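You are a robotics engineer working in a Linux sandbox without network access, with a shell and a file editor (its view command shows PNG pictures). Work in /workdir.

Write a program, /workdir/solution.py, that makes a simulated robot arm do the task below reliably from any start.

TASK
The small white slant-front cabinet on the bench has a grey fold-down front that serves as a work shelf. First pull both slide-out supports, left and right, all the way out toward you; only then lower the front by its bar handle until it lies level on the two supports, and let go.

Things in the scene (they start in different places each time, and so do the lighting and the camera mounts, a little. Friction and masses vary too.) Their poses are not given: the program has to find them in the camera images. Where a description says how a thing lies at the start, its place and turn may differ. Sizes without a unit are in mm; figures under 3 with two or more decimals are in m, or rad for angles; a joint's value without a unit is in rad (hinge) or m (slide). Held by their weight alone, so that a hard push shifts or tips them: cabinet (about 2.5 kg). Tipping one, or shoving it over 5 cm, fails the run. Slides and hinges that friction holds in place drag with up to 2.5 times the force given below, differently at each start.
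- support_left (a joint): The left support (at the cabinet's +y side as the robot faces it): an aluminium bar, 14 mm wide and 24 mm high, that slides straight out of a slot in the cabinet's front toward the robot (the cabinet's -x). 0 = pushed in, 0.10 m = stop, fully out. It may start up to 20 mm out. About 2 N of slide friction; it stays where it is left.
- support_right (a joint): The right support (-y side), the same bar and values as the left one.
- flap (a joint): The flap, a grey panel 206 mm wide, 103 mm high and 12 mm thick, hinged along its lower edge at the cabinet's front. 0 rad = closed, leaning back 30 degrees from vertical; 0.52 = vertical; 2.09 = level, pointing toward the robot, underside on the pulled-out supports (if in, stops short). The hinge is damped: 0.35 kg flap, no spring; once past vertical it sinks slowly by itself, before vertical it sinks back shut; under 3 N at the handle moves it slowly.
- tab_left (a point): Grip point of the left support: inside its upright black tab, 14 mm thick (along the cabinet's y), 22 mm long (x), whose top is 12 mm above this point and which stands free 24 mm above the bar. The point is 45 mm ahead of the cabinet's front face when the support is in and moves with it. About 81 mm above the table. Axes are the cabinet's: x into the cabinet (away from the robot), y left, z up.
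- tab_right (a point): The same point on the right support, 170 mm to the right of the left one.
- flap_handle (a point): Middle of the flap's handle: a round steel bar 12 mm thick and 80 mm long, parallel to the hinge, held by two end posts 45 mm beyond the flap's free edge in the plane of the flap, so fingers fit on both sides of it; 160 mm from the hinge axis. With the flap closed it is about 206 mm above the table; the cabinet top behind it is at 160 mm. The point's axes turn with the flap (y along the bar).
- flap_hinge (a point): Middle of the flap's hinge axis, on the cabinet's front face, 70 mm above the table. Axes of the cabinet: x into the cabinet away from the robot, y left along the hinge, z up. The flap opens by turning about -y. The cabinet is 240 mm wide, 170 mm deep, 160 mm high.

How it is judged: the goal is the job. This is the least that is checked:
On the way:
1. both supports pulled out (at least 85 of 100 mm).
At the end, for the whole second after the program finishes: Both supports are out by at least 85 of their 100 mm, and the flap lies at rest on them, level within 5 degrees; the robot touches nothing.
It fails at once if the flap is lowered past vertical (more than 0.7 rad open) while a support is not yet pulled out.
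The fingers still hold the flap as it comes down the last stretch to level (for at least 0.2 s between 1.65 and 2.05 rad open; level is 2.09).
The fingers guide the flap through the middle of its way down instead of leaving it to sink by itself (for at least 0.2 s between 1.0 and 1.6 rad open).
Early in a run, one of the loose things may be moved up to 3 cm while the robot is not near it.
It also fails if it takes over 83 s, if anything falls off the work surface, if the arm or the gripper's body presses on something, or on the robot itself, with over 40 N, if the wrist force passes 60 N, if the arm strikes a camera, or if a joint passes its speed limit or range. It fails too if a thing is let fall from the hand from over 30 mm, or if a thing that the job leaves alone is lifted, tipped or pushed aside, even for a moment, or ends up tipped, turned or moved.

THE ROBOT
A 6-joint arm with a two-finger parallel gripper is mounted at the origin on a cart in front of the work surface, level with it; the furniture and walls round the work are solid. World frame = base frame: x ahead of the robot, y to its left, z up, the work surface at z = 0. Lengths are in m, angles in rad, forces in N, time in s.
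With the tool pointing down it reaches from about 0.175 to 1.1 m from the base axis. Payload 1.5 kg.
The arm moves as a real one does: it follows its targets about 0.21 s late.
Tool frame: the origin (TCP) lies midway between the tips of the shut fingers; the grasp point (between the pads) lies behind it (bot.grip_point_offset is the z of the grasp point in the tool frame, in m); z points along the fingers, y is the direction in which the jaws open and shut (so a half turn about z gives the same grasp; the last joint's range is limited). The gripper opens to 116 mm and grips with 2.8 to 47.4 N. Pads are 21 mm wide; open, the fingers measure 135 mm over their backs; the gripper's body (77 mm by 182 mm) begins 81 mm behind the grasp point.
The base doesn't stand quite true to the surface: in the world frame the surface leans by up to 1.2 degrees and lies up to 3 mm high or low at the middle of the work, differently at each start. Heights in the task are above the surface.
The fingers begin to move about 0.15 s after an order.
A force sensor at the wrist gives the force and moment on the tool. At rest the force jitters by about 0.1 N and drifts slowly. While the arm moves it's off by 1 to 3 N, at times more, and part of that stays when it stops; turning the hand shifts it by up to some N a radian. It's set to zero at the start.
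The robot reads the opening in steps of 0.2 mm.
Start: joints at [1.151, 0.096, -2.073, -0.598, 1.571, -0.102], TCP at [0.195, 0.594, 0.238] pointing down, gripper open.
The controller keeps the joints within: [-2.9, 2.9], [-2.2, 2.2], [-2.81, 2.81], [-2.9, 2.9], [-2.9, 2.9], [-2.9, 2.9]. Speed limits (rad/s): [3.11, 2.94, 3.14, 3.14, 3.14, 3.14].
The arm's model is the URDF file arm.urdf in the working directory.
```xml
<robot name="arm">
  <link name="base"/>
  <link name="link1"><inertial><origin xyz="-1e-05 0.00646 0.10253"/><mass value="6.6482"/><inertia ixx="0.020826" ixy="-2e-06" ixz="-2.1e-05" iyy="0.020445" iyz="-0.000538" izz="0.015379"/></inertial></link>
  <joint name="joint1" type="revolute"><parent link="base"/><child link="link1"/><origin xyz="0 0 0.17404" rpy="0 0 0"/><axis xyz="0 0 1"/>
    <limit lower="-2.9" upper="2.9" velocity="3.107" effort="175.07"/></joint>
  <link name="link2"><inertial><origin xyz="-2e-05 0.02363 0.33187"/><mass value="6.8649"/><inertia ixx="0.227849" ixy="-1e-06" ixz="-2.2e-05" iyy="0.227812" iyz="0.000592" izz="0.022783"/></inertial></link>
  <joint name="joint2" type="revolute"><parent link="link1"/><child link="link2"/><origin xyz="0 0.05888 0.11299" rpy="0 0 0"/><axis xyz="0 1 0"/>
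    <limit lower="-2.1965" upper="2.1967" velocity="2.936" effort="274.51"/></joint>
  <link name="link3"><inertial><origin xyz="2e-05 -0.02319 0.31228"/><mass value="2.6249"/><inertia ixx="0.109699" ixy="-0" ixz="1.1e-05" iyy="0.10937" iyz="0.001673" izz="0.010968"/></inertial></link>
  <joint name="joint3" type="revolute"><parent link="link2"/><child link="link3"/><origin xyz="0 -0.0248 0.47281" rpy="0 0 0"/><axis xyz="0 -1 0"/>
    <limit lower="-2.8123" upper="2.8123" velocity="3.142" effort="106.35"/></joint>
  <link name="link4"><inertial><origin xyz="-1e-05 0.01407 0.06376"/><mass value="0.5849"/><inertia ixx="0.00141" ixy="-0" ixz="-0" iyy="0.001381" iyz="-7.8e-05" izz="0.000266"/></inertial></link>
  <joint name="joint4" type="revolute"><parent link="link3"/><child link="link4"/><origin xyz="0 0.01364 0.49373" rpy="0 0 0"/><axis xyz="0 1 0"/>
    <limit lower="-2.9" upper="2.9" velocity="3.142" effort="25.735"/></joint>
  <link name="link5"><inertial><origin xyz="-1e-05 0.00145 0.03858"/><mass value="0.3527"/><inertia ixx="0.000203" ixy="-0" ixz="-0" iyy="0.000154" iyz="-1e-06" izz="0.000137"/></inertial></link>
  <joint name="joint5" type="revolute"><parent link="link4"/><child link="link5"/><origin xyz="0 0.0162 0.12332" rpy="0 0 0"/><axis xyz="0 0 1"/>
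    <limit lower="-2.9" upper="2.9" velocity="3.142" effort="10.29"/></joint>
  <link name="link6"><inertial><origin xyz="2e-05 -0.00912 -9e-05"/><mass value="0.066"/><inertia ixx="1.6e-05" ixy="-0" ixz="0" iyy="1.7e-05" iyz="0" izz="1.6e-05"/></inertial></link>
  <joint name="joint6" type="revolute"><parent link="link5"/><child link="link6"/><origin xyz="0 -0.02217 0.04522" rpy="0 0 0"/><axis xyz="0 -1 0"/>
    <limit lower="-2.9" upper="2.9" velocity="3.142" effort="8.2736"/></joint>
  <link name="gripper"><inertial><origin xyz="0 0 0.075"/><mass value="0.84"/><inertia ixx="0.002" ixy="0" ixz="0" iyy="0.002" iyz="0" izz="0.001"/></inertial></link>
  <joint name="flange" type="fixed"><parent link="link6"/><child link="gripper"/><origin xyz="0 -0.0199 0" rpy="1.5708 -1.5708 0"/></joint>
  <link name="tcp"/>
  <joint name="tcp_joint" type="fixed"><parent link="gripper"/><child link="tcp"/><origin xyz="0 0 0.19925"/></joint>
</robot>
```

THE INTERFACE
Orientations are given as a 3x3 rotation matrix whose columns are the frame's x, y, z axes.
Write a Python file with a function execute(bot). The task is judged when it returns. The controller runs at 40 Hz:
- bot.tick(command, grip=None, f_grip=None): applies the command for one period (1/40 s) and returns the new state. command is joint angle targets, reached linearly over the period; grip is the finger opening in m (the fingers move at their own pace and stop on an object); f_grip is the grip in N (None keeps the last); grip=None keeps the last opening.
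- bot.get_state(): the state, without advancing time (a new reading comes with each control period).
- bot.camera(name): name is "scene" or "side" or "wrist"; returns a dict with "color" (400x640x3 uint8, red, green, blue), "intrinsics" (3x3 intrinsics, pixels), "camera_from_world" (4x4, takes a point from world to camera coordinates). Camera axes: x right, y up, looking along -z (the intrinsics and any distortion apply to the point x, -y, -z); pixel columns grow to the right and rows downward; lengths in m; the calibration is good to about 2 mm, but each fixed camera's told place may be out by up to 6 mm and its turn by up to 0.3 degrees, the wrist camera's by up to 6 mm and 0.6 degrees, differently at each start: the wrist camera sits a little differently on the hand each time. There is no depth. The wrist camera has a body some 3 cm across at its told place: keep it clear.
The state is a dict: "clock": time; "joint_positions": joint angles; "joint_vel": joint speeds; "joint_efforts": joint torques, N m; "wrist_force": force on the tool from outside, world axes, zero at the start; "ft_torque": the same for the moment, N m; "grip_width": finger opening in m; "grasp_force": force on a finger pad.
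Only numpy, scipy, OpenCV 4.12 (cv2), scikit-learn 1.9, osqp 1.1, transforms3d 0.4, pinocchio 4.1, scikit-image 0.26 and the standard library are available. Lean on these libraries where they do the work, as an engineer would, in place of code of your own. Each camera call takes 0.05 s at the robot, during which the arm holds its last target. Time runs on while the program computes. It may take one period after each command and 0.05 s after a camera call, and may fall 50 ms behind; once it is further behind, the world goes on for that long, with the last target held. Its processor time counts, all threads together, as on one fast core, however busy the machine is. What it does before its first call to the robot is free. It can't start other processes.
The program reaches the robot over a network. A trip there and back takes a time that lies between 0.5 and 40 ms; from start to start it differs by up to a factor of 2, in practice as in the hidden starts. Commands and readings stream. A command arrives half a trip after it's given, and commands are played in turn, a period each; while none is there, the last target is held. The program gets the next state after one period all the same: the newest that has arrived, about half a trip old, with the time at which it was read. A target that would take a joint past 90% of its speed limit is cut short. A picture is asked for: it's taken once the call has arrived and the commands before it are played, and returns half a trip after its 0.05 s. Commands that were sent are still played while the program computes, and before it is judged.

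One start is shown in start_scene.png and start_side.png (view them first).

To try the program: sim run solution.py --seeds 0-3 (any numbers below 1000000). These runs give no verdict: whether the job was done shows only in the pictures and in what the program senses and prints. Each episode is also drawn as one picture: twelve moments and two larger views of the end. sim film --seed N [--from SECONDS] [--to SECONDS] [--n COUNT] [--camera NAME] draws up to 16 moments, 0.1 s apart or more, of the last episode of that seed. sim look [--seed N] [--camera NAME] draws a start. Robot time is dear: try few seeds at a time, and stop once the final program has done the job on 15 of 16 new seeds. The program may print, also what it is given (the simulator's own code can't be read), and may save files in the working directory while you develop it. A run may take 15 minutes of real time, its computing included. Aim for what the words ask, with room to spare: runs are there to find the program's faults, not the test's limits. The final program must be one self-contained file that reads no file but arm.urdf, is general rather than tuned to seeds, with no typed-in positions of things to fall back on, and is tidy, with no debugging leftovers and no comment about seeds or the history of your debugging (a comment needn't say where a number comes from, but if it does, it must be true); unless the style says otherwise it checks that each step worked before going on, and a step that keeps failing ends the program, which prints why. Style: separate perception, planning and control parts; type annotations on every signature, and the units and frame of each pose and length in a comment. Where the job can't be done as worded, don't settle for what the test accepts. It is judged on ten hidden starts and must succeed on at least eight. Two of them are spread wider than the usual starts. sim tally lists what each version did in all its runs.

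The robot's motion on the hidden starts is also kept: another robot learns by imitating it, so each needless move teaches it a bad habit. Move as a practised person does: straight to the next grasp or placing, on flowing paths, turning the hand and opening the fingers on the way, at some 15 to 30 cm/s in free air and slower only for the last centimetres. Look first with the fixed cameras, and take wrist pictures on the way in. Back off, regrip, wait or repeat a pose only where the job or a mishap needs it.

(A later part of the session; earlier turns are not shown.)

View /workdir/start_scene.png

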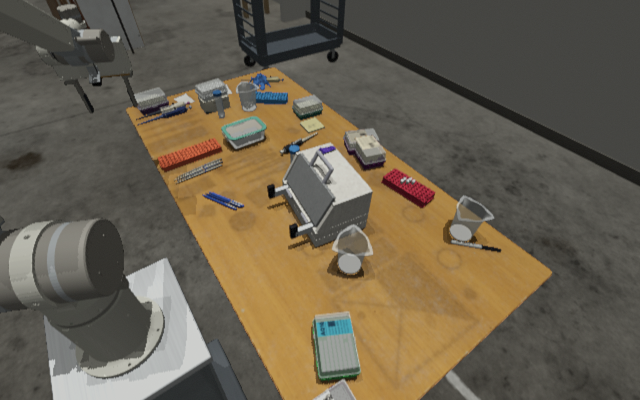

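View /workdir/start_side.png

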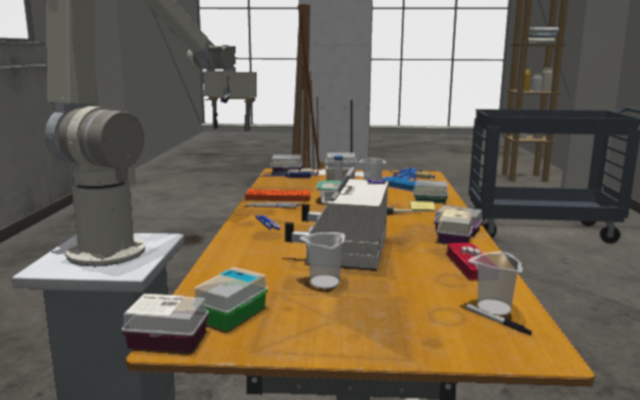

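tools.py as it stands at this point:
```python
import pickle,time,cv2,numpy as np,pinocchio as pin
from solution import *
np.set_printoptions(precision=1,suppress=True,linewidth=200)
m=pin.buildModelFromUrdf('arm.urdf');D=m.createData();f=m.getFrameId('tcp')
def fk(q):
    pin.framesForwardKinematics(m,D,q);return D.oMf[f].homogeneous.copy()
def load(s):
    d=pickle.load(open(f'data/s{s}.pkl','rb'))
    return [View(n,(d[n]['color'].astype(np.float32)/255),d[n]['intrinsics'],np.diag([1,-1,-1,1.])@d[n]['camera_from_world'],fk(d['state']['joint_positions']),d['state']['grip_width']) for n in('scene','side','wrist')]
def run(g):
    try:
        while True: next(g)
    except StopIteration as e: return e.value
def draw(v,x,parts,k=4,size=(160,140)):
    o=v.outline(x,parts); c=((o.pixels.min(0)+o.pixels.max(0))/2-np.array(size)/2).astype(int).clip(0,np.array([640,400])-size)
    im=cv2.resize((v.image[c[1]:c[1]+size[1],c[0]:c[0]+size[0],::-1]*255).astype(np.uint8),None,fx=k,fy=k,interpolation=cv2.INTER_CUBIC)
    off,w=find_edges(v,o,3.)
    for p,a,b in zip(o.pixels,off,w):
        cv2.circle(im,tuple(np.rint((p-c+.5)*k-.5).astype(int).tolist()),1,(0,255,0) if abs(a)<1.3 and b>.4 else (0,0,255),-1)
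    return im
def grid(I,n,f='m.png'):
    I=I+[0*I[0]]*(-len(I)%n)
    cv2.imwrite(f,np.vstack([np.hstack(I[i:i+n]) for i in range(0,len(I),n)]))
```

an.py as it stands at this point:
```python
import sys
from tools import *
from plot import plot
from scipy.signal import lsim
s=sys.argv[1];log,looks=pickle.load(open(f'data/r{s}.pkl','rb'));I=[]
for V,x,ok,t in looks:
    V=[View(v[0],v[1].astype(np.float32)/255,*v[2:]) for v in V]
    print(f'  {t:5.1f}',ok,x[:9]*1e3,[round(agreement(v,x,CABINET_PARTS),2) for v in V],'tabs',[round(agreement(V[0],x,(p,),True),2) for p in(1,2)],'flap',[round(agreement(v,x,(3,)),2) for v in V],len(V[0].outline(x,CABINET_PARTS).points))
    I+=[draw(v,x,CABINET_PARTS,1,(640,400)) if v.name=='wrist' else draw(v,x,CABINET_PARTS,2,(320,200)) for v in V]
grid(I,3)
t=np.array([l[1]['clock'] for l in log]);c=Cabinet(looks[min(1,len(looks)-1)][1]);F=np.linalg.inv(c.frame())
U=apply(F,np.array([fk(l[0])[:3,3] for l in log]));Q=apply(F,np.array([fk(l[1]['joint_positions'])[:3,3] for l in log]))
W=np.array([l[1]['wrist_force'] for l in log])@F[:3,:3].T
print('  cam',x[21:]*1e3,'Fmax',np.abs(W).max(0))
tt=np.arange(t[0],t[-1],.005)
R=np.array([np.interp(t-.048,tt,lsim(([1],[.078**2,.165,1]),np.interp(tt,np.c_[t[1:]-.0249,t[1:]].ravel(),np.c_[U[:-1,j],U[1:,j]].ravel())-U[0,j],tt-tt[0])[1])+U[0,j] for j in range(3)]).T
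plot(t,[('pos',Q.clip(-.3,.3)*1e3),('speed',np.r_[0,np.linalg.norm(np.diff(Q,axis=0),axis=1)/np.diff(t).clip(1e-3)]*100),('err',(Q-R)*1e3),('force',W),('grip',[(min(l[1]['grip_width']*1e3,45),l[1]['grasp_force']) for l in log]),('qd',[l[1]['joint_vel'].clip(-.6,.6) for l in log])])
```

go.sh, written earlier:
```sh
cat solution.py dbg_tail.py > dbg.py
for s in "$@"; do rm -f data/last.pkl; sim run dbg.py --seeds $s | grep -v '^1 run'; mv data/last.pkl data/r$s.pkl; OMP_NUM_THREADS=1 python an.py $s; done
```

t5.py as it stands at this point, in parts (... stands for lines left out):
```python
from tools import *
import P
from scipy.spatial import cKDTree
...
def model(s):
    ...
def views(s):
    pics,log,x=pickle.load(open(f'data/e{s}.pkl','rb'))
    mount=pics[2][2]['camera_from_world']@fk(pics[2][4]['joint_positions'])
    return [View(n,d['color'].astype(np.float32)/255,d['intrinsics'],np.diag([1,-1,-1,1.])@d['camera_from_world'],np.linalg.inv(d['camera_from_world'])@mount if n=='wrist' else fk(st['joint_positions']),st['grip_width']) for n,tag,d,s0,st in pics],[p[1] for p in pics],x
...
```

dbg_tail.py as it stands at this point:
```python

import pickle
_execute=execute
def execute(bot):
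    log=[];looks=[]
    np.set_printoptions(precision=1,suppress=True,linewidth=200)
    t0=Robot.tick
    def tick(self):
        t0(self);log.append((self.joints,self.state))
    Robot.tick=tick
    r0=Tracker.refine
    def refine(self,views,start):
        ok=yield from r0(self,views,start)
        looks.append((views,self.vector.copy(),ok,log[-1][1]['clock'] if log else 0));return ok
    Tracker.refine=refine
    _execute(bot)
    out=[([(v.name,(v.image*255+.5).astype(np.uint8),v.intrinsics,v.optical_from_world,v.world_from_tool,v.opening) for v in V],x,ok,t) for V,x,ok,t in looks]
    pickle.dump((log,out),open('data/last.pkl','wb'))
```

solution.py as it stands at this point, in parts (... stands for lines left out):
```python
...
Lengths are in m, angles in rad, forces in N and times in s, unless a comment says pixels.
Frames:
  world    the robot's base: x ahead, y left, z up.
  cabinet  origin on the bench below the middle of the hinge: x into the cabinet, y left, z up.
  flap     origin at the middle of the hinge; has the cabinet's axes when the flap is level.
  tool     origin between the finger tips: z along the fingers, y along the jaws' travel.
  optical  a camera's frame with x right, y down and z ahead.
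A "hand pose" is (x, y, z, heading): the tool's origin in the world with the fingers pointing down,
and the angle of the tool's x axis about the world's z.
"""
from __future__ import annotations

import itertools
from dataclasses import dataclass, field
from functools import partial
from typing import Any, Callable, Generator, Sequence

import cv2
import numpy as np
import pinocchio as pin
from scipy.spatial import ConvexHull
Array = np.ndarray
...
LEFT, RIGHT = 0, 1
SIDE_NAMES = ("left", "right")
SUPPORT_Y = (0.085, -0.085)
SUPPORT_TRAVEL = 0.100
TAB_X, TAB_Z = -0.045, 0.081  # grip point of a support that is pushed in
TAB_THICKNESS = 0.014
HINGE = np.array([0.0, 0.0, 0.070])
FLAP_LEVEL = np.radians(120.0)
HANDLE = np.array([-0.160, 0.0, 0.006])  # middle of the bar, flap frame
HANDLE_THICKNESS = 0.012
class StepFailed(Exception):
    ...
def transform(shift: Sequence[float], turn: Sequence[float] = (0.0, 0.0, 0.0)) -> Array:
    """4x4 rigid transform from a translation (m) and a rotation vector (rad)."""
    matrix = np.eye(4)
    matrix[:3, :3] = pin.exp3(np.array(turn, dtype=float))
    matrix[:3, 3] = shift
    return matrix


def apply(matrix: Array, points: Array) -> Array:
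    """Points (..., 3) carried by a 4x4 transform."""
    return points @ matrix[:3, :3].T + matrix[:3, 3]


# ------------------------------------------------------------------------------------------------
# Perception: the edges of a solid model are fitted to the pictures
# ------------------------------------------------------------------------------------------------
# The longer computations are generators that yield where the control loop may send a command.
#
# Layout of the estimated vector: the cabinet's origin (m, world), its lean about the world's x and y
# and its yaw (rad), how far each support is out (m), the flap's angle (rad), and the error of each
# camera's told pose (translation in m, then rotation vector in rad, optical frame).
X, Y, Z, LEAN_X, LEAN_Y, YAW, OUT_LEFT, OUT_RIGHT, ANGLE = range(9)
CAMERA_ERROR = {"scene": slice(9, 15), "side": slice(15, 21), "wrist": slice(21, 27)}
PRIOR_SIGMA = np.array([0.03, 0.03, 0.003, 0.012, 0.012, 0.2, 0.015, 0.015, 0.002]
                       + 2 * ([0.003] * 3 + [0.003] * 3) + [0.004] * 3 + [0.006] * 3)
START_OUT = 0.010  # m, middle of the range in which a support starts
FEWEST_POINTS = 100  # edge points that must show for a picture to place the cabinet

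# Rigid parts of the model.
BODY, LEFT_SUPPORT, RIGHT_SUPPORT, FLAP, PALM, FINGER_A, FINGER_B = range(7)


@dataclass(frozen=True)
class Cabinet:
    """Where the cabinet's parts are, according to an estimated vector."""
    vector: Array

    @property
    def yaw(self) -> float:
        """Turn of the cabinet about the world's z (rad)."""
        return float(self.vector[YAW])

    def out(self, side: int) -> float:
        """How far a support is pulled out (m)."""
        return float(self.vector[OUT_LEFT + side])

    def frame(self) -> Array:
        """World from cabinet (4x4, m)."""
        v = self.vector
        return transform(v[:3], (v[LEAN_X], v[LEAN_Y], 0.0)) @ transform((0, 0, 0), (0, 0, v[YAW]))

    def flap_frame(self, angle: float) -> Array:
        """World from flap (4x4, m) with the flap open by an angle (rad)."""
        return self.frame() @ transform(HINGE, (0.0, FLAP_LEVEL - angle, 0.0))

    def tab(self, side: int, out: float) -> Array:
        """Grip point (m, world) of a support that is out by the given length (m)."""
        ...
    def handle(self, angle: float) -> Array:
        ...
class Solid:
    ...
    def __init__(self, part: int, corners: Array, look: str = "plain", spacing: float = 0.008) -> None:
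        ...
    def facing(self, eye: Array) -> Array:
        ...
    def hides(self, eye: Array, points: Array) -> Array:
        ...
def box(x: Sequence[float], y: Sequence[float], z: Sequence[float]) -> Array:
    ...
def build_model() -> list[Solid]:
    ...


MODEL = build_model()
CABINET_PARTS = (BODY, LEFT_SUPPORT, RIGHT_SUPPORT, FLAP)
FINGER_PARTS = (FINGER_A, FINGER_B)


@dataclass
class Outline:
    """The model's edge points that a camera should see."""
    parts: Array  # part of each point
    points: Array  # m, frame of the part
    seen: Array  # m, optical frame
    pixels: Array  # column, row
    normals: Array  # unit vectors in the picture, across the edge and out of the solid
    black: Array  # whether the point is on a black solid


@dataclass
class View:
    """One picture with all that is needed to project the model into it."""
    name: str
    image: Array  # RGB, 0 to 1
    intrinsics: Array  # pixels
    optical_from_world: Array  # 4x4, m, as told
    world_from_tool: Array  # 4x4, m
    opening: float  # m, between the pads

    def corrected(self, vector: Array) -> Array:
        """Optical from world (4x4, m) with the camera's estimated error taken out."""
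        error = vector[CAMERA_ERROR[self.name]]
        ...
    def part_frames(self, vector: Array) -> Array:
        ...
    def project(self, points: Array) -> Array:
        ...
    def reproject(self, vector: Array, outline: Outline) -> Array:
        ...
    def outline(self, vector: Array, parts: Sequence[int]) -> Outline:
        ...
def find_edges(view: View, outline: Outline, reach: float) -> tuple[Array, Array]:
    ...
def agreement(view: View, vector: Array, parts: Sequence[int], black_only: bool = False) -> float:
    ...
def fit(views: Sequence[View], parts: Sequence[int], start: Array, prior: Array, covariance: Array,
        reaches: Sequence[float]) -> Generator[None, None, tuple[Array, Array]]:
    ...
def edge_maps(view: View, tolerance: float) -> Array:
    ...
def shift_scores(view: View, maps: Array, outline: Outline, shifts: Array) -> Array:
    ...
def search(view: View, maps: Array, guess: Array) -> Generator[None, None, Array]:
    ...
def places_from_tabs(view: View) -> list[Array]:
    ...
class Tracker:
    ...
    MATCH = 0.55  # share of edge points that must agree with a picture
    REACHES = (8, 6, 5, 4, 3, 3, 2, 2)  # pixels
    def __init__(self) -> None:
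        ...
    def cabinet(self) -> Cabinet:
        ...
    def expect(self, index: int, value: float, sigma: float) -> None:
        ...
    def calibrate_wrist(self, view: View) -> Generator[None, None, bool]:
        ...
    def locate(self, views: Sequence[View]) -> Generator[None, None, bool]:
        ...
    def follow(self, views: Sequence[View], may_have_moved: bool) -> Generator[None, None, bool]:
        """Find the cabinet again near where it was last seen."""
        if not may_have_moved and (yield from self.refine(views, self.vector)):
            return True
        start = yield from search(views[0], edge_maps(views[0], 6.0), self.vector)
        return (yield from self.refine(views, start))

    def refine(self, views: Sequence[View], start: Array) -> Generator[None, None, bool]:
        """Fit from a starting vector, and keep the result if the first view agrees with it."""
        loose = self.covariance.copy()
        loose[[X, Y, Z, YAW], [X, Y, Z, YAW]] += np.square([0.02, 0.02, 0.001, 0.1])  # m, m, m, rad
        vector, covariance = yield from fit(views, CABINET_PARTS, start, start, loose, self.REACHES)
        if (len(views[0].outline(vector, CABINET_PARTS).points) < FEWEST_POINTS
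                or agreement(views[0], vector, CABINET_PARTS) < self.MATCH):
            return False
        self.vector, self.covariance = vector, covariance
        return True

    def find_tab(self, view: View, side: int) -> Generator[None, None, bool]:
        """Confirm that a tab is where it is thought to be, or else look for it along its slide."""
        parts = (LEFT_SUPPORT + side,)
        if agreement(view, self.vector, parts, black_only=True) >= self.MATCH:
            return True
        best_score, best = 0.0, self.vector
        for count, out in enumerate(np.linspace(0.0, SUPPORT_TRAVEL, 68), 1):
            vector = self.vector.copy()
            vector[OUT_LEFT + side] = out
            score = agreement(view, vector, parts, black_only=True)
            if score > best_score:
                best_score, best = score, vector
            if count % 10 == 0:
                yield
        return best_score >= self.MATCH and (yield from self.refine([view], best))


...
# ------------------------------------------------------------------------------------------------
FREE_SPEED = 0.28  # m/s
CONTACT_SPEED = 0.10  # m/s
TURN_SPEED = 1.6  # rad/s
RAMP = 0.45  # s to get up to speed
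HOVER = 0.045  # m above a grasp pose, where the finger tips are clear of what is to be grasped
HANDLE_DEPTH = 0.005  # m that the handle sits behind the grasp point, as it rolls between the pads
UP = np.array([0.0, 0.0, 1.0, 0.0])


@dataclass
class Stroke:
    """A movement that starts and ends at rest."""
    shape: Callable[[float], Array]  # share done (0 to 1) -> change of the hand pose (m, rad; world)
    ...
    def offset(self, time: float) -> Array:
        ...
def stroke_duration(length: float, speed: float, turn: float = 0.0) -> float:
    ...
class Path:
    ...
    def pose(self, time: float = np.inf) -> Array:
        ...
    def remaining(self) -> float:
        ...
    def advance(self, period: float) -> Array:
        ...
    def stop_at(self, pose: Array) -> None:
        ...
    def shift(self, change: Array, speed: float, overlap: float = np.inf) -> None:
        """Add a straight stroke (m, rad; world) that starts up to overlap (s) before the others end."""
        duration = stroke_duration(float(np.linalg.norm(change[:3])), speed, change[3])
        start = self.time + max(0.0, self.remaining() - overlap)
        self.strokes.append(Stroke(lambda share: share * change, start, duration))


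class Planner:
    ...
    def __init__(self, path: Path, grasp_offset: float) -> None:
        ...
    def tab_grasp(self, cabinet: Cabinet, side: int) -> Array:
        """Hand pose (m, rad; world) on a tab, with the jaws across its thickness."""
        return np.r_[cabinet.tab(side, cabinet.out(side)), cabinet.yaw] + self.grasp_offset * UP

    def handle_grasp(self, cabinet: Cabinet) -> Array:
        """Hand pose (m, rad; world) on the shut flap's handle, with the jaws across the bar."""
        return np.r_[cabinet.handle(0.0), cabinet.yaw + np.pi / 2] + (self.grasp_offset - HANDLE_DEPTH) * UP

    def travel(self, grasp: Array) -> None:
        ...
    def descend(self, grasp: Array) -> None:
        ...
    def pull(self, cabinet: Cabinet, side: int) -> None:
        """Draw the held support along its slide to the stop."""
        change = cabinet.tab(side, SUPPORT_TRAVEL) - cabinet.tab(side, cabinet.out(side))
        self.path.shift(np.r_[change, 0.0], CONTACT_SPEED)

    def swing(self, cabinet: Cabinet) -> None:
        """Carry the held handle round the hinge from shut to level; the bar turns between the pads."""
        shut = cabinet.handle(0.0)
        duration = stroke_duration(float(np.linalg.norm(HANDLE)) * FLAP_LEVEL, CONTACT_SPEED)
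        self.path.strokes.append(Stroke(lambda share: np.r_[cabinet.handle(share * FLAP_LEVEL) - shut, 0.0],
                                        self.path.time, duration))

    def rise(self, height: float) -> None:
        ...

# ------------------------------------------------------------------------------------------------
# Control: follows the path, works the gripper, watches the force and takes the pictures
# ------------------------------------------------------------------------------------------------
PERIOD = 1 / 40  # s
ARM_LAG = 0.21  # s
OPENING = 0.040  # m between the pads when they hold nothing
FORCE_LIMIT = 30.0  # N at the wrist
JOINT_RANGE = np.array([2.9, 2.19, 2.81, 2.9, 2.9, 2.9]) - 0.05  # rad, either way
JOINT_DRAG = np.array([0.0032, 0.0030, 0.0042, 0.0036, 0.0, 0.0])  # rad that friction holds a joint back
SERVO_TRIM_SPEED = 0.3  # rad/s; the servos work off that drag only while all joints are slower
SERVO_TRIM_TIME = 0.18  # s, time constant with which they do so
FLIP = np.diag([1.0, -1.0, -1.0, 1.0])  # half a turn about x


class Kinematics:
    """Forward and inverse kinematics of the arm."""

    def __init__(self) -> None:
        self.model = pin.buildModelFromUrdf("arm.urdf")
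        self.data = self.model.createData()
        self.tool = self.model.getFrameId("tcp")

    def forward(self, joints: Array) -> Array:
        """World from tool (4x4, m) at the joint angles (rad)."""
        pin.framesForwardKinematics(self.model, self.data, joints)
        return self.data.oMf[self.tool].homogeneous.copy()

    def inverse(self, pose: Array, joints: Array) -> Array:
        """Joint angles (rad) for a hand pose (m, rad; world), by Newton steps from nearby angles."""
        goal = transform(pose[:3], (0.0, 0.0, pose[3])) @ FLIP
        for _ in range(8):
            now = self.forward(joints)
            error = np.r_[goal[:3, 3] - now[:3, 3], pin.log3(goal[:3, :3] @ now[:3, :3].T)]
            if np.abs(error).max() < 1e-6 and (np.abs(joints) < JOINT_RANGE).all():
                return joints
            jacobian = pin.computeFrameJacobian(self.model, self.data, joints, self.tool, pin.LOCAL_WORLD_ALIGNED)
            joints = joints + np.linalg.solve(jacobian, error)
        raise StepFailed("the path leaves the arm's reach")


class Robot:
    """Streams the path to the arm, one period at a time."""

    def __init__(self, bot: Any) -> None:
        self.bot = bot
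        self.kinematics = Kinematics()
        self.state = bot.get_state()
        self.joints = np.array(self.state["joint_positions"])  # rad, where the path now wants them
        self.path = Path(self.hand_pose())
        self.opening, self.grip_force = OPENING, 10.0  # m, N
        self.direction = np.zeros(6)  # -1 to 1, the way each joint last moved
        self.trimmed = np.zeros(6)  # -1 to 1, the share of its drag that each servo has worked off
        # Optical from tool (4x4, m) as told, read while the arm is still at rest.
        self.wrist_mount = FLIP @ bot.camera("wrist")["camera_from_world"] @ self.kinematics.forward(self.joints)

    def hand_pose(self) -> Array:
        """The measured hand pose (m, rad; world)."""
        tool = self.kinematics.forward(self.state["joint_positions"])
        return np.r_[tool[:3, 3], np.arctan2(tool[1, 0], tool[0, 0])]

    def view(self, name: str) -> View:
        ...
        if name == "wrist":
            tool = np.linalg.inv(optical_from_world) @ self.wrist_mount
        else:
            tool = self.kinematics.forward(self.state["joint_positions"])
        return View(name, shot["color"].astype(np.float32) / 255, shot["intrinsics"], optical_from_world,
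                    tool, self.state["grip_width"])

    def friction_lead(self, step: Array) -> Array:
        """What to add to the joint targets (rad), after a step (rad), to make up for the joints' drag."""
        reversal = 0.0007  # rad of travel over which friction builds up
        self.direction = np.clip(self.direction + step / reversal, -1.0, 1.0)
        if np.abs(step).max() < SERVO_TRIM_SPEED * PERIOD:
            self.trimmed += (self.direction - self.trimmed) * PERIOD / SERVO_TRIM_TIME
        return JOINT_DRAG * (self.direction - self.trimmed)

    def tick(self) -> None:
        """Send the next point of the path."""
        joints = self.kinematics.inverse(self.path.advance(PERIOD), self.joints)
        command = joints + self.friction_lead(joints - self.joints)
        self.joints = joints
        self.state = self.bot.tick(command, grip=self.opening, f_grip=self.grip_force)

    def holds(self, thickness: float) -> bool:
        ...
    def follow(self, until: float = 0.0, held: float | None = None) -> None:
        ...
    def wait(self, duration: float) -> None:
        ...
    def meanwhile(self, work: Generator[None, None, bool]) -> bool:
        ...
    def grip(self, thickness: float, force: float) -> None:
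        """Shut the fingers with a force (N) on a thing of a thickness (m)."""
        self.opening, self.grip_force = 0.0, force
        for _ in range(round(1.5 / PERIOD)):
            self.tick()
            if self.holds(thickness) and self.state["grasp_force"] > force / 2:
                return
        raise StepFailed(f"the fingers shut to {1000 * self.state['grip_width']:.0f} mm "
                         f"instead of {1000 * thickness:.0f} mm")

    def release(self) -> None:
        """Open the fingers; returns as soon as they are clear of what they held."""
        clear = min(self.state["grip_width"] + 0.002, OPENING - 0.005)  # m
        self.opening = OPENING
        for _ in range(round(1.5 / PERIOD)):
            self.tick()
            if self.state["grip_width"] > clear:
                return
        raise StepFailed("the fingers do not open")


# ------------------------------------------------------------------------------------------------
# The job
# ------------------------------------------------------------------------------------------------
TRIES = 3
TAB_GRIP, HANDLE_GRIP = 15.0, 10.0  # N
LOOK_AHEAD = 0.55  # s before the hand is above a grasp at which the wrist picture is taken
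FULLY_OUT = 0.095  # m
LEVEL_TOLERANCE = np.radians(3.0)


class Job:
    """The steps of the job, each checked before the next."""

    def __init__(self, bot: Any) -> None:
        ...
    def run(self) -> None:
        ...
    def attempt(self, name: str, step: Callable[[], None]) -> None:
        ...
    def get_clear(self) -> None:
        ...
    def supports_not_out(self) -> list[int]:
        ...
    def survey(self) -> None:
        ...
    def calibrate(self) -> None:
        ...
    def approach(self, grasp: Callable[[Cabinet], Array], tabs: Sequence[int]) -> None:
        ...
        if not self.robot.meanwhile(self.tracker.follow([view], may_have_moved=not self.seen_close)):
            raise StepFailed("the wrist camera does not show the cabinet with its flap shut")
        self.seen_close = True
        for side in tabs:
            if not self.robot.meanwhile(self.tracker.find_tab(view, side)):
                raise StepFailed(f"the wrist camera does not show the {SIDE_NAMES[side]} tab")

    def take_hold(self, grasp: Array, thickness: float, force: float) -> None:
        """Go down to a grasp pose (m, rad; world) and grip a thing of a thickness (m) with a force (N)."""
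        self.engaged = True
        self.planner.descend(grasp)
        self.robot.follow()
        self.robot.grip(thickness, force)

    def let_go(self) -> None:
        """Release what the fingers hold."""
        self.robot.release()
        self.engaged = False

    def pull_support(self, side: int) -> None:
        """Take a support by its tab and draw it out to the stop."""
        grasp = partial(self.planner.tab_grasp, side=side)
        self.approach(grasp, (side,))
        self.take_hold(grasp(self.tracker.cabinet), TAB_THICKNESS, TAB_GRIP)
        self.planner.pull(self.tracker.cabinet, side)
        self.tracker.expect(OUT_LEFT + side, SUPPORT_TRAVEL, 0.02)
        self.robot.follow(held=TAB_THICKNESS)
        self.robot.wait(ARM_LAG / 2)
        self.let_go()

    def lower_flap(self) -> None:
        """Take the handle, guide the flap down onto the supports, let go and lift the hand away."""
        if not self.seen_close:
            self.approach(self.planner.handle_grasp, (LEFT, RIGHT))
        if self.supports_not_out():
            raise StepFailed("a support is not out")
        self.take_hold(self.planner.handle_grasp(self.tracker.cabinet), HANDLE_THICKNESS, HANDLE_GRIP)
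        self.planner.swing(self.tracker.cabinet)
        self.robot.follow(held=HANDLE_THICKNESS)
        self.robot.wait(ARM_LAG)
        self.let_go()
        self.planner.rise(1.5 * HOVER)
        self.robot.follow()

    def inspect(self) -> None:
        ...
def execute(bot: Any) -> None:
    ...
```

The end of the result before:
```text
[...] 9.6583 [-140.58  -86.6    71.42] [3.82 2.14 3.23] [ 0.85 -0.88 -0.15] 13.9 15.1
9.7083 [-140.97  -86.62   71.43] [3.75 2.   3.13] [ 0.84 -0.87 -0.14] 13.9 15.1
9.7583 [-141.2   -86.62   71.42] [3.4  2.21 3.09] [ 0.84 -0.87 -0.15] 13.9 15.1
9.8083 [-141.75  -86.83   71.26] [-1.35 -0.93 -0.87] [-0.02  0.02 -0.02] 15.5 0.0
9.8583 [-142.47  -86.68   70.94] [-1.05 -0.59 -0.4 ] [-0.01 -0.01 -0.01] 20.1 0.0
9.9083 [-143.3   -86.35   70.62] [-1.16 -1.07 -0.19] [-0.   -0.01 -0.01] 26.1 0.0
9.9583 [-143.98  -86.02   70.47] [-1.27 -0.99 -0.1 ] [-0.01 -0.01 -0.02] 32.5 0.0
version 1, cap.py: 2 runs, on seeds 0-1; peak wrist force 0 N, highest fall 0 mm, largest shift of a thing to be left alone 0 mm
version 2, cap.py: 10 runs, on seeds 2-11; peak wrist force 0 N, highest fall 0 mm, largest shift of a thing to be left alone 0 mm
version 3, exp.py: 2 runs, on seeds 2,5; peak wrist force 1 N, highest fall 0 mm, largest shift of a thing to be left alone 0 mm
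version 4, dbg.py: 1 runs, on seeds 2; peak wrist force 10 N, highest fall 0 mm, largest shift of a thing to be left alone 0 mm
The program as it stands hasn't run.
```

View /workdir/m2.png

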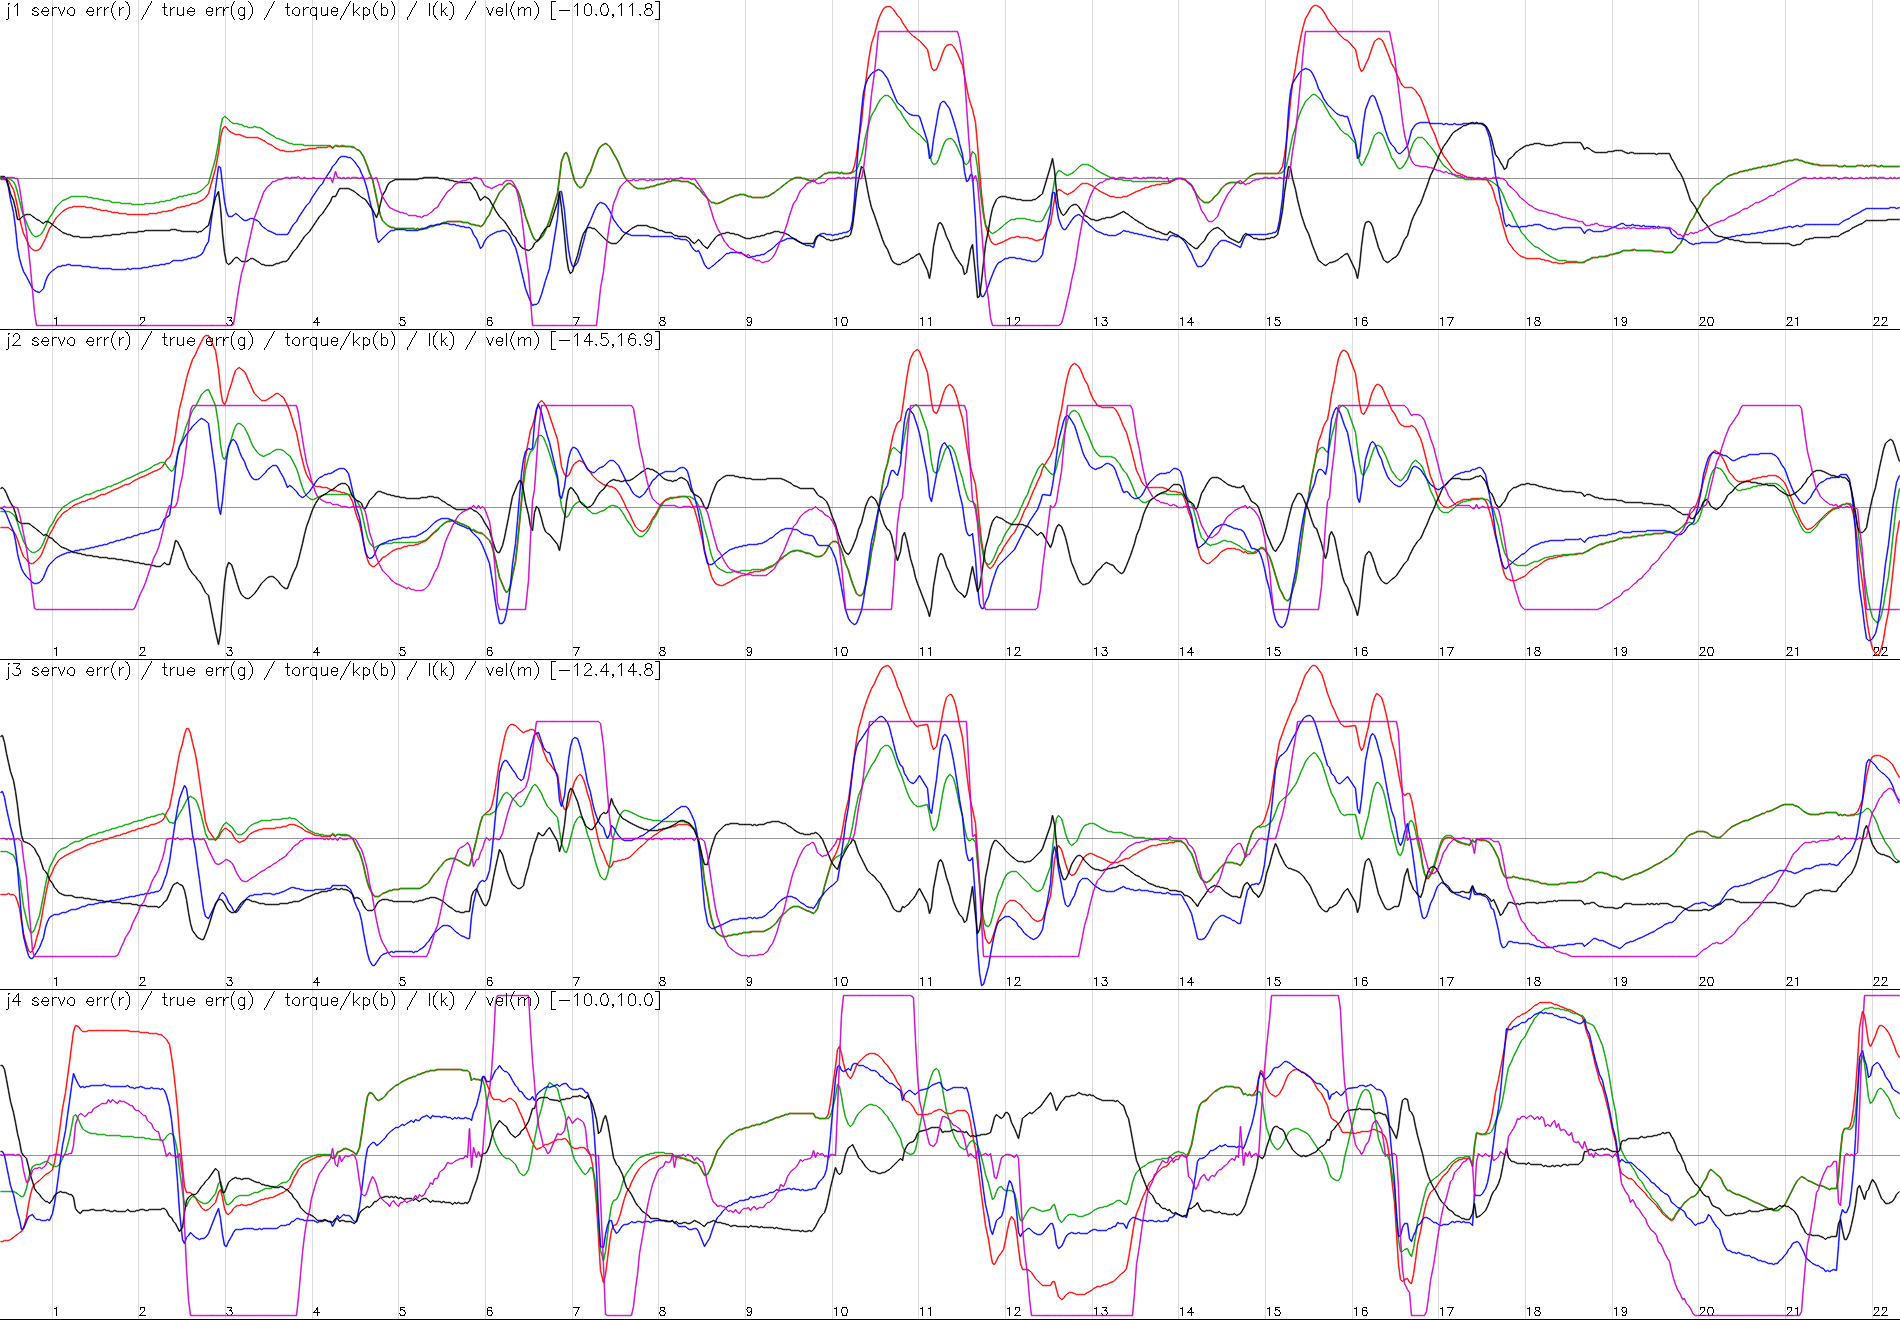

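```bash
cd /workdir; python - <<'E'
from tools import *
for s in(2,5):
    pics,log,x=pickle.load(open(f'data/e{s}.pkl','rb'))
    for p in pics:
        if p[1]=='still':print(s,p[4]['joint_efforts']-pin.computeGeneralizedGravity(m,D,p[4]['joint_positions']))
E
cat > ed.py <<'E'
s=open('solution.py').read()
def rep(a,b):
    global s
    assert s.count(a)==1,(s.count(a),a)
    s=s.replace(a,b)
def between(a,b,n):
    global s
    i=s.index(a);j=s.index(b,i);s=s[:i]+n+s[j:]
def save(): open('solution.py','w').write(s)
E
python - <<'E'
from ed import *
between('A "hand pose" is','"""\nfrom __future__','''A "pose" is (x, y, z, lean about x, lean about y, yaw) in the world frame. The hand's pose is that of
the tool's origin; with no lean and no yaw the fingers point down and the tool's x axis points ahead.
''')
rep('''def apply(''','''def pose_frame(pose: Array) -> Array:
    """4x4 transform into the world from an upright frame at a pose (m, rad; world)."""
    return transform(pose[:3], (pose[3], pose[4], 0.0)) @ transform((0.0, 0.0, 0.0), (0.0, 0.0, pose[5]))


def apply(''')
between('''    def yaw(self)''','''    def out(self''','''    def attitude(self) -> Array:
        """Lean about x, lean about y and yaw (rad, world)."""
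        return self.vector[LEAN_X:YAW + 1]

''')
between('''        v = self.vector
''','''    def flap_frame''','''        return pose_frame(self.vector[:YAW + 1])

''')
between('''    def refine(''','''    def find_tab''','''    def refine(self, views: Sequence[View], start: Array, in_place: bool = False) -> Generator[None, None, bool]:
        """Fit from a starting vector, and keep the result if the first view agrees with it.

        With the cabinet known to be in place, what differs is put down to the cameras' errors.
        """
        loose = self.covariance.copy()
        if not in_place:
            loose[[X, Y, Z, YAW], [X, Y, Z, YAW]] += np.square([0.02, 0.02, 0.001, 0.1])  # m, m, m, rad
        vector, covariance = yield from fit(views, CABINET_PARTS, start, start, loose, self.REACHES)
        if (len(views[0].outline(vector, CABINET_PARTS).points) < FEWEST_POINTS
                or agreement(views[0], vector, CABINET_PARTS) < self.MATCH):
            return False
        self.vector, self.covariance = vector, covariance
        return True

''')
rep("UP = np.array([0.0, 0.0, 1.0, 0.0])","OVERTRAVEL = 0.001  # m that a pull aims past the stop, taken up by the arm's give\nUP = np.array([0.0, 0.0, 1.0, 0.0, 0.0, 0.0])\nNO_TURN = np.zeros(3)")
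rep("speed, change[3])","speed, change[YAW])")
rep("cabinet.out(side)), cabinet.yaw]","cabinet.out(side)), cabinet.attitude]")
rep("        return np.r_[cabinet.handle(0.0), cabinet.yaw + np.pi / 2] +","        attitude = cabinet.attitude + (0.0, 0.0, np.pi / 2)\n        return np.r_[cabinet.handle(0.0), attitude] +")
rep("cabinet.tab(side, SUPPORT_TRAVEL) -","cabinet.tab(side, SUPPORT_TRAVEL + OVERTRAVEL) -")
rep("np.r_[change, 0.0]","np.r_[change, NO_TURN]");rep("- shut, 0.0]","- shut, NO_TURN]")
between("JOINT_DRAG =","FLIP =",'''JOINT_FRICTION = np.array([9.0, 13.0, 7.0, 1.7, 0.0, 0.0])  # N m; that of the last two joints is ignored
JOINT_GIVE = 1 / np.array([2500.0, 4300.0, 1500.0, 410.0, np.inf, np.inf])  # rad per N m
SERVO_TRIM_SPEED = 0.3  # rad/s; the servos trim out friction only in free air and below this speed
SERVO_TRIM_TIME = 0.18  # s, time constant with which they do so
STEADYING_FORCE = np.array([0.0, 0.0, -3.0])  # N, world; bearing down keeps the cabinet from sliding
FORCE_GAIN = 2.0  # 1/s
''')
rep("transform(pose[:3], (0.0, 0.0, pose[3])) @ FLIP","pose_frame(pose) @ FLIP")
rep('''            jacobian = pin.computeFrameJacobian(self.model, self.data, joints, self.tool, pin.LOCAL_WORLD_ALIGNED)
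            joints = joints + np.linalg.solve(jacobian, error)''','''            joints = joints + np.linalg.solve(self.jacobian(joints), error)''')
rep('''    def inverse(''','''    def jacobian(self, joints: Array) -> Array:
        """The tool's velocity (m/s, rad/s; world) per joint speed (rad/s) at the joint angles (rad)."""
        return pin.computeFrameJacobian(self.model, self.data, joints, self.tool, pin.LOCAL_WORLD_ALIGNED)

    def gravity(self, joints: Array) -> Array:
        """Joint torques (N m) that carry the arm's weight at the joint angles (rad)."""
        return pin.computeGeneralizedGravity(self.model, self.data, joints)

    def inverse(''')
rep('''class Kinematics:
    """Forward and inverse kinematics of the arm."""''','''class Arm:
    """Kinematics and statics of the arm."""''')
rep('''class Robot:''','''@dataclass
class Hold:
    """Force control on a held part, which can move only along its own slide or arc (N, world)."""
    thickness: float  # m
    drag: float  # N that the part is expected to resist with
    sensor_bias: Array
    direction: Array = field(default_factory=lambda: np.zeros(3))
    push: Array = field(default_factory=STEADYING_FORCE.copy)

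    def force(self, step: Array, wrist_force: Array) -> Array:
        """Force to apply during a step (m, world), so that only the steadying force acts across the path."""
        if np.linalg.norm(step) > 1e-9:
            self.direction = step / np.linalg.norm(step)
        across = np.eye(3) - np.outer(self.direction, self.direction)
        self.push += FORCE_GAIN * PERIOD * across @ (STEADYING_FORCE + wrist_force - self.sensor_bias)
        return across @ self.push + self.drag * self.direction


class Robot:''')
rep("Kinematics()","Arm()")
rep('''        self.trimmed = np.zeros(6)  # -1 to 1, the share of its drag that each servo has worked off
''','''        self.trim = np.zeros(6)  # N m that each servo adds by itself against friction
        self.hold: Hold | None = None
        self.force = np.zeros(3)  # N, world, that the hand is to apply
''')
between("    def friction_lead","    def wait(",'''    def friction(self, step: Array) -> Array:
        """Friction torques (N m) during a step of the joints (rad), less what the servos trim out."""
        reversal = 0.0004  # rad of travel over which friction builds up
        self.direction = np.clip(self.direction + step / reversal, -1.0, 1.0)
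        friction = JOINT_FRICTION * self.direction
        if self.hold is None and np.abs(step).max() < SERVO_TRIM_SPEED * PERIOD:
            self.trim += (friction - self.trim) * PERIOD / SERVO_TRIM_TIME
        return friction - self.trim

    def tick(self) -> None:
        """Send the next point of the path, offset by what the joints give under friction and load."""
        before = self.path.pose(self.path.time)
        pose = self.path.advance(PERIOD)
        joints = self.arm.inverse(pose, self.joints)
        wanted = self.hold.force((pose - before)[:3], self.state["wrist_force"]) if self.hold else np.zeros(3)
        self.force += 0.3 * (wanted - self.force)
        torques = self.friction(joints - self.joints) + self.arm.jacobian(joints)[:3].T @ self.force
        self.joints = joints
        self.state = self.bot.tick(joints + JOINT_GIVE * torques, grip=self.opening, f_grip=self.grip_force)

    def follow(self, until: float = 0.0) -> None:
        """Follow the path until a time (s) is left, watching the force and the grip."""
        while self.path.remaining() > until:
            self.tick()
            if np.linalg.norm(self.state["wrist_force"]) > FORCE_LIMIT:
                raise StepFailed("the hand met too much resistance")
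            if self.hold and self.state["grip_width"] < self.hold.thickness / 2:
                raise StepFailed("it slipped out of the fingers")

''')
between("    def grip(","        raise StepFailed(f\"the fingers shut",'''    def grip(self, thickness: float, drag: float) -> None:
        """Shut the fingers, gently at the last, on a part of a thickness (m) that moves with a drag (N)."""
        free_forces = [self.state["wrist_force"]]
        for _ in range(round(1.5 / PERIOD)):
            touching = -0.001 < self.opening - thickness < 0.006
            self.opening = max(0.0, self.opening - (0.04 if touching else 0.14) * PERIOD)
            self.tick()
            gap = self.state["grip_width"] - thickness
            if gap > 0.005:
                free_forces.append(self.state["wrist_force"])
            elif abs(gap) < 0.003 and self.state["grasp_force"] > 0.7 * GRIP_FORCE:
                joints = self.state["joint_positions"]
                self.trim = self.state["joint_efforts"] - self.arm.gravity(joints)
                self.hold = Hold(thickness, drag, np.median(free_forces[-5:], axis=0))
                self.path.stop_at(self.hand_pose())
                self.joints = self.arm.inverse(self.path.pose(), joints)
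                self.direction = np.clip(self.trim / JOINT_FRICTION.clip(1e-6), -1.0, 1.0)
                return
''')
rep("        self.opening = OPENING\n        for","        self.opening, self.hold = OPENING, None\n        for")
rep("self.opening, self.grip_force = OPENING, 10.0  # m, N","self.opening = OPENING  # m");rep("f_grip=self.grip_force","f_grip=GRIP_FORCE")
rep("FORCE_LIMIT = 30","GRIP_FORCE = 11.0  # N\nFORCE_LIMIT = 30")
rep("        return np.r_[tool[:3, 3], np.arctan2","        return np.r_[tool[:3, 3], tool[1, 2], -tool[0, 2], np.arctan2")
rep("TAB_GRIP, HANDLE_GRIP = 15.0, 10.0  # N","SUPPORT_DRAG = 3.5  # N, middle of the range of the slides' friction")
rep("LOOK_AHEAD = 0.55","LOOK_AHEAD = 0.38")
rep("FULLY_OUT = 0.095  # m","AT_STOP = 0.097  # m out, from which a pull is finished\nFULLY_OUT = 0.094  # m out, from which a later picture confirms it")
between("    def take_hold","    def let_go",'''    def take_hold(self, grasp: Array, thickness: float, drag: float = 0.0) -> None:
        """Go down to a grasp pose (m, rad; world) and grip a part of a thickness (m) and a drag (N)."""
        self.engaged = True
        self.planner.descend(grasp)
        self.robot.follow()
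        self.robot.grip(thickness, drag)

''')
between("        self.take_hold(grasp(self.tracker.cabinet), TAB","    def lower_flap",'''        self.take_hold(grasp(self.tracker.cabinet), TAB_THICKNESS, SUPPORT_DRAG)
        self.robot.meanwhile(self.tracker.refine([self.robot.view("scene")], self.tracker.vector, in_place=True))
        hand_when_in = self.hand_depth() + self.tracker.cabinet.out(side)
        for _ in range(TRIES):
            self.planner.pull(self.tracker.cabinet, side)
            self.tracker.expect(OUT_LEFT + side, SUPPORT_TRAVEL, 0.02)
            self.robot.follow()
            # The cabinet may have come along with the support: if so, pull on without letting go.
            self.robot.meanwhile(self.tracker.follow([self.robot.view("scene")], may_have_moved=True))
            self.robot.wait(ARM_LAG / 2)
            out = hand_when_in - self.hand_depth()
            self.tracker.expect(OUT_LEFT + side, min(out, SUPPORT_TRAVEL), 0.02)
            if out > AT_STOP:
                self.let_go()
                return
        raise StepFailed(f"it is out by only {1000 * out:.0f} mm")

''')
rep("    def let_go",'''    def hand_depth(self) -> float:
        """The hand's x (m, cabinet frame)."""
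        return float(apply(np.linalg.inv(self.tracker.cabinet.frame()), self.robot.hand_pose()[:3])[0])

    def let_go''')
rep("HANDLE_THICKNESS, HANDLE_GRIP)","HANDLE_THICKNESS)");rep("follow(held=HANDLE_THICKNESS)","follow()")
import ed; ed.s=ed.s.replace("self.kinematics","self.arm")
save()
E
sed -i 's/def refine(self,views,start)/def refine(self,views,start,**k)/;s/r0(self,views,start)/r0(self,views,start,**k)/' dbg_tail.py; sed -i 's/grid(I,3)/grid(I,4)/' an.py; sh go.sh 2
```

View /workdir/m2.png

```text
2 [-9.7 13.8  7.4 -1.7 -0.  -0.5]
2 [ 9.4 14.1 -7.2 -1.7 -0.1  0.5]
2 [-9.9 14.5  7.2  1.7 -0.2 -0.4]
2 [  9.5 -14.    7.5   1.7  -0.2  -0.5]
2 [ 9.3 14.5  7.6 -1.7 -0.2 -0.5]
2 [ -9.8 -14.4  -7.5   1.7  -0.2   0.5]
5 [-9.8 14.   7.4 -1.7 -0.   0.5]
5 [-9.9 14.3 -7.2 -1.7 -0.1 -0.5]
5 [ -9.8 -14.2  -7.1  -1.7  -0.1  -0.5]
5 [  9.5 -14.    7.5   1.7  -0.2  -0.5]
5 [-9.9 14.3  7.5 -1.7 -0.2 -0.5]
5 [  9.4 -14.3  -7.5   1.7  -0.2   0.5]
seed 2: ran (19.88 s, 0.33 s of it while the program computed)
  peaks (forces smoothed over 0.04 s; joint_speed as a share of its limit): {'wrist_N': 8.11, 'joint_speed': 0.41}
  printed:
    Done: the supports are out by 100.9 and 100.1 mm and the flap is -0.1 degrees from level.
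seed 2 drawn, picture: /workdir/pics/film_16_2.png
    0.0 True [558.5 -35.1  -1.3  17.9 -14.  146.5  20.3  14.1  -0.1] [0.84, 0.89] tabs [1.0, 1.0] flap [0.56, 0.79] 428
    3.2 True [559.7 -39.1  -2.6  15.4 -14.1 143.5  20.2  14.1  -0.1] [0.9] tabs [0.93, 0.93] flap [0.95] 251
    4.5 True [560.  -38.9  -2.5  16.2 -15.  145.   20.2  14.1  -0.2] [0.85] tabs [0.95, 1.0] flap [0.59] 365
    5.8 True [560.1 -38.6  -2.6  17.  -15.4 146.3  98.9  14.1  -0.3] [0.83] tabs [0.95, 1.0] flap [0.56] 406
    7.5 True [559.5 -39.5  -1.5  16.8 -14.8 146.8 100.9  13.9   0.1] [0.8] tabs [1.0, 0.89] flap [0.39] 260
    8.8 True [559.5 -39.4  -1.5  17.1 -15.4 148.2 100.8  13.9   0.2] [0.75] tabs [0.19, 0.95] flap [0.65] 315
   10.1 True [558.  -39.1  -1.6  17.5 -15.4 144.3 100.7  95.7   0.2] [0.84] tabs [1.0, 0.9] flap [0.65] 320
   12.1 True [559.7 -37.5  -2.1  17.5 -15.1 152.1 100.9  98.4   0.6] [0.95] tabs [0.96, 1.0] flap [0.96] 335
   18.3 True [ 557.8  -39.8   -1.1   18.   -13.7  147.8  100.9  100.1 2096.1] [0.74, 0.85, 0.89] tabs [0.79, 0.78] flap [0.78, 0.71, 0.9] 189
  cam [-0.1  5.2  1.6 -2.2  4.3  4.4] Fmax [10.7  7.7  7.5]
```

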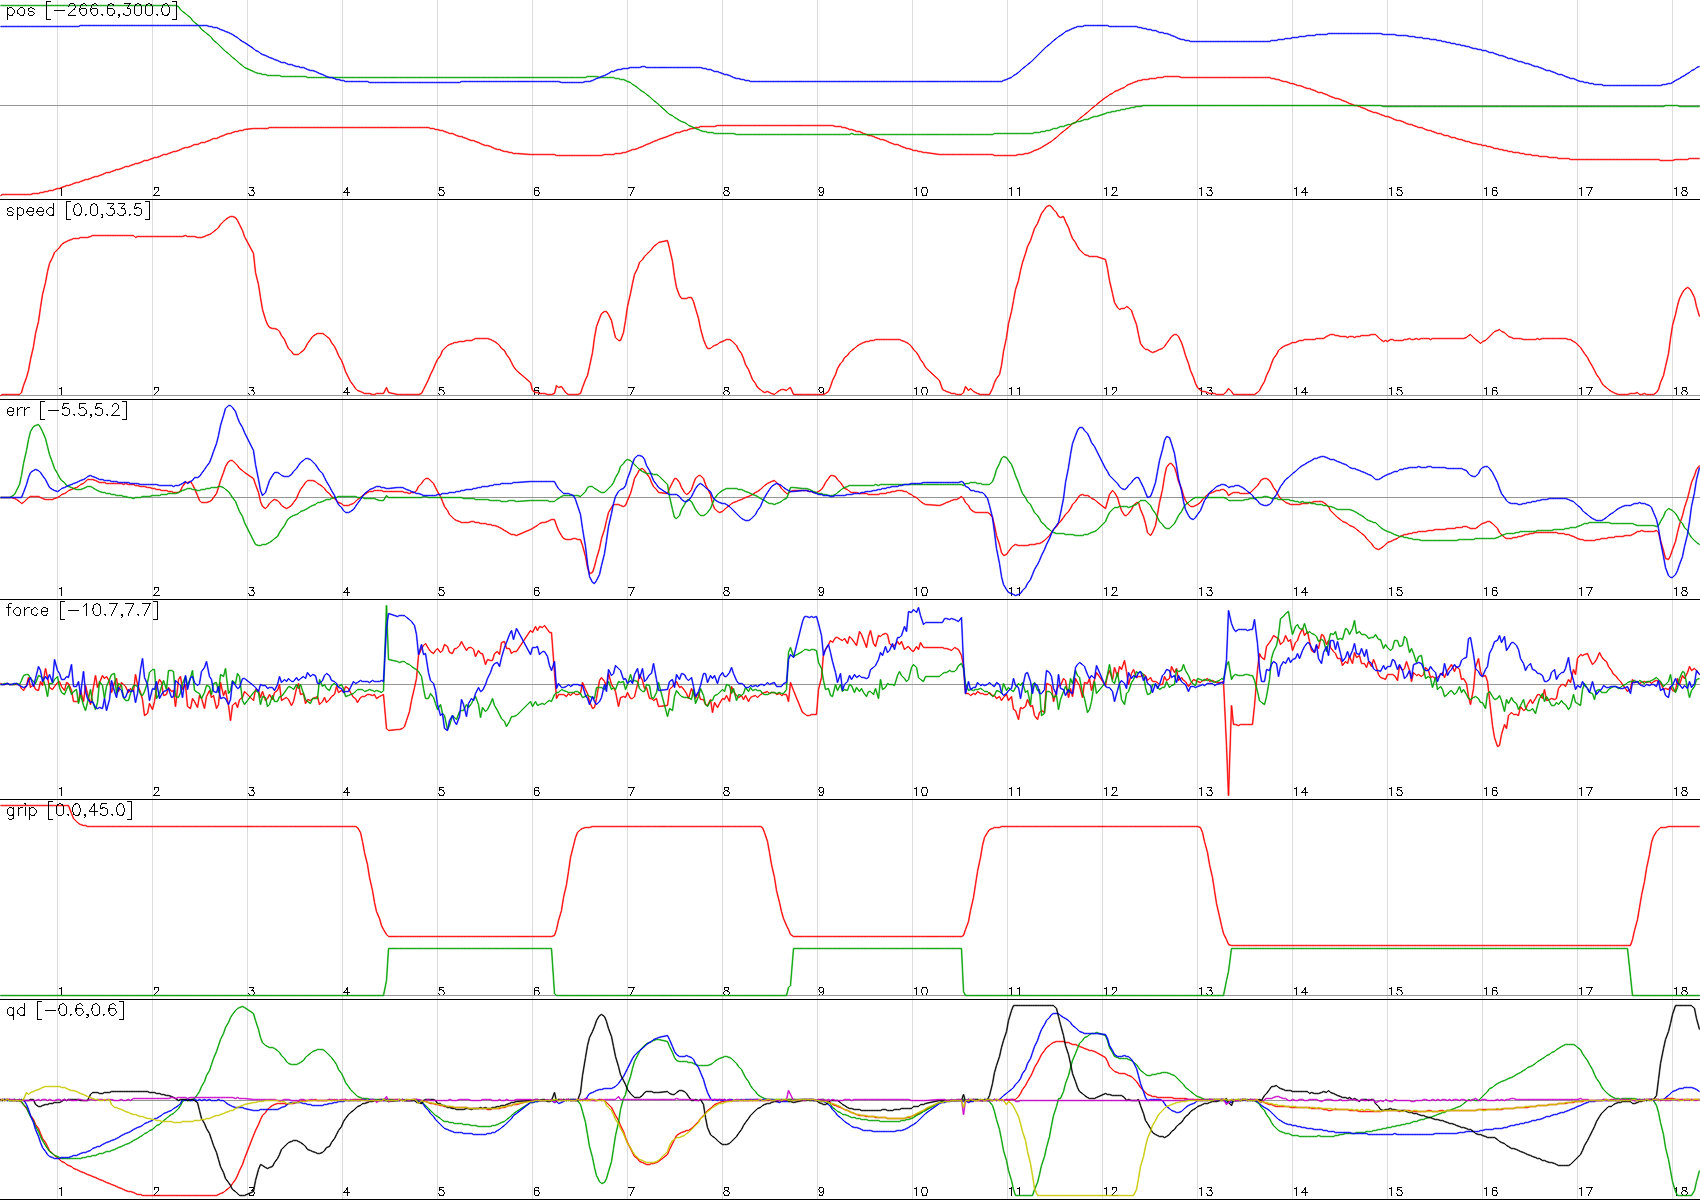

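```bash
cd /workdir; python - <<'E'
from tools import *
S=[l[2] for s in(2,5) for l in pickle.load(open(f'data/e{s}.pkl','rb'))[1]]+[l[1] for l in pickle.load(open('data/r2.pkl','rb'))[0]]
t,Q,V,T,g=[np.array([s[k] for s in S]) for k in('clock','joint_positions','joint_vel','joint_efforts','grasp_force')]
A=np.gradient(V,axis=0)/np.gradient(t)[:,None]
R=T-np.array([pin.rnea(m,D,q,v,a).copy() for q,v,a in zip(Q,V,A)])
for j in range(4):
    k=(abs(V[:,j])>.02)&(g<.1);X_=np.c_[np.sign(V[k,j]),V[k,j],A[k,j]];c=np.linalg.lstsq(X_,R[k,j])[0];print(c,np.std(X_@c-R[k,j]))
E
```

```text
[9.6 7.9 6.2] 0.2939075650334264
[14.4 13.3 10.7] 0.6567297285061762
[7.4 6.5 3.5] 0.2158479548236727
[1.7 0.5 0.2] 0.02767165652358124
```

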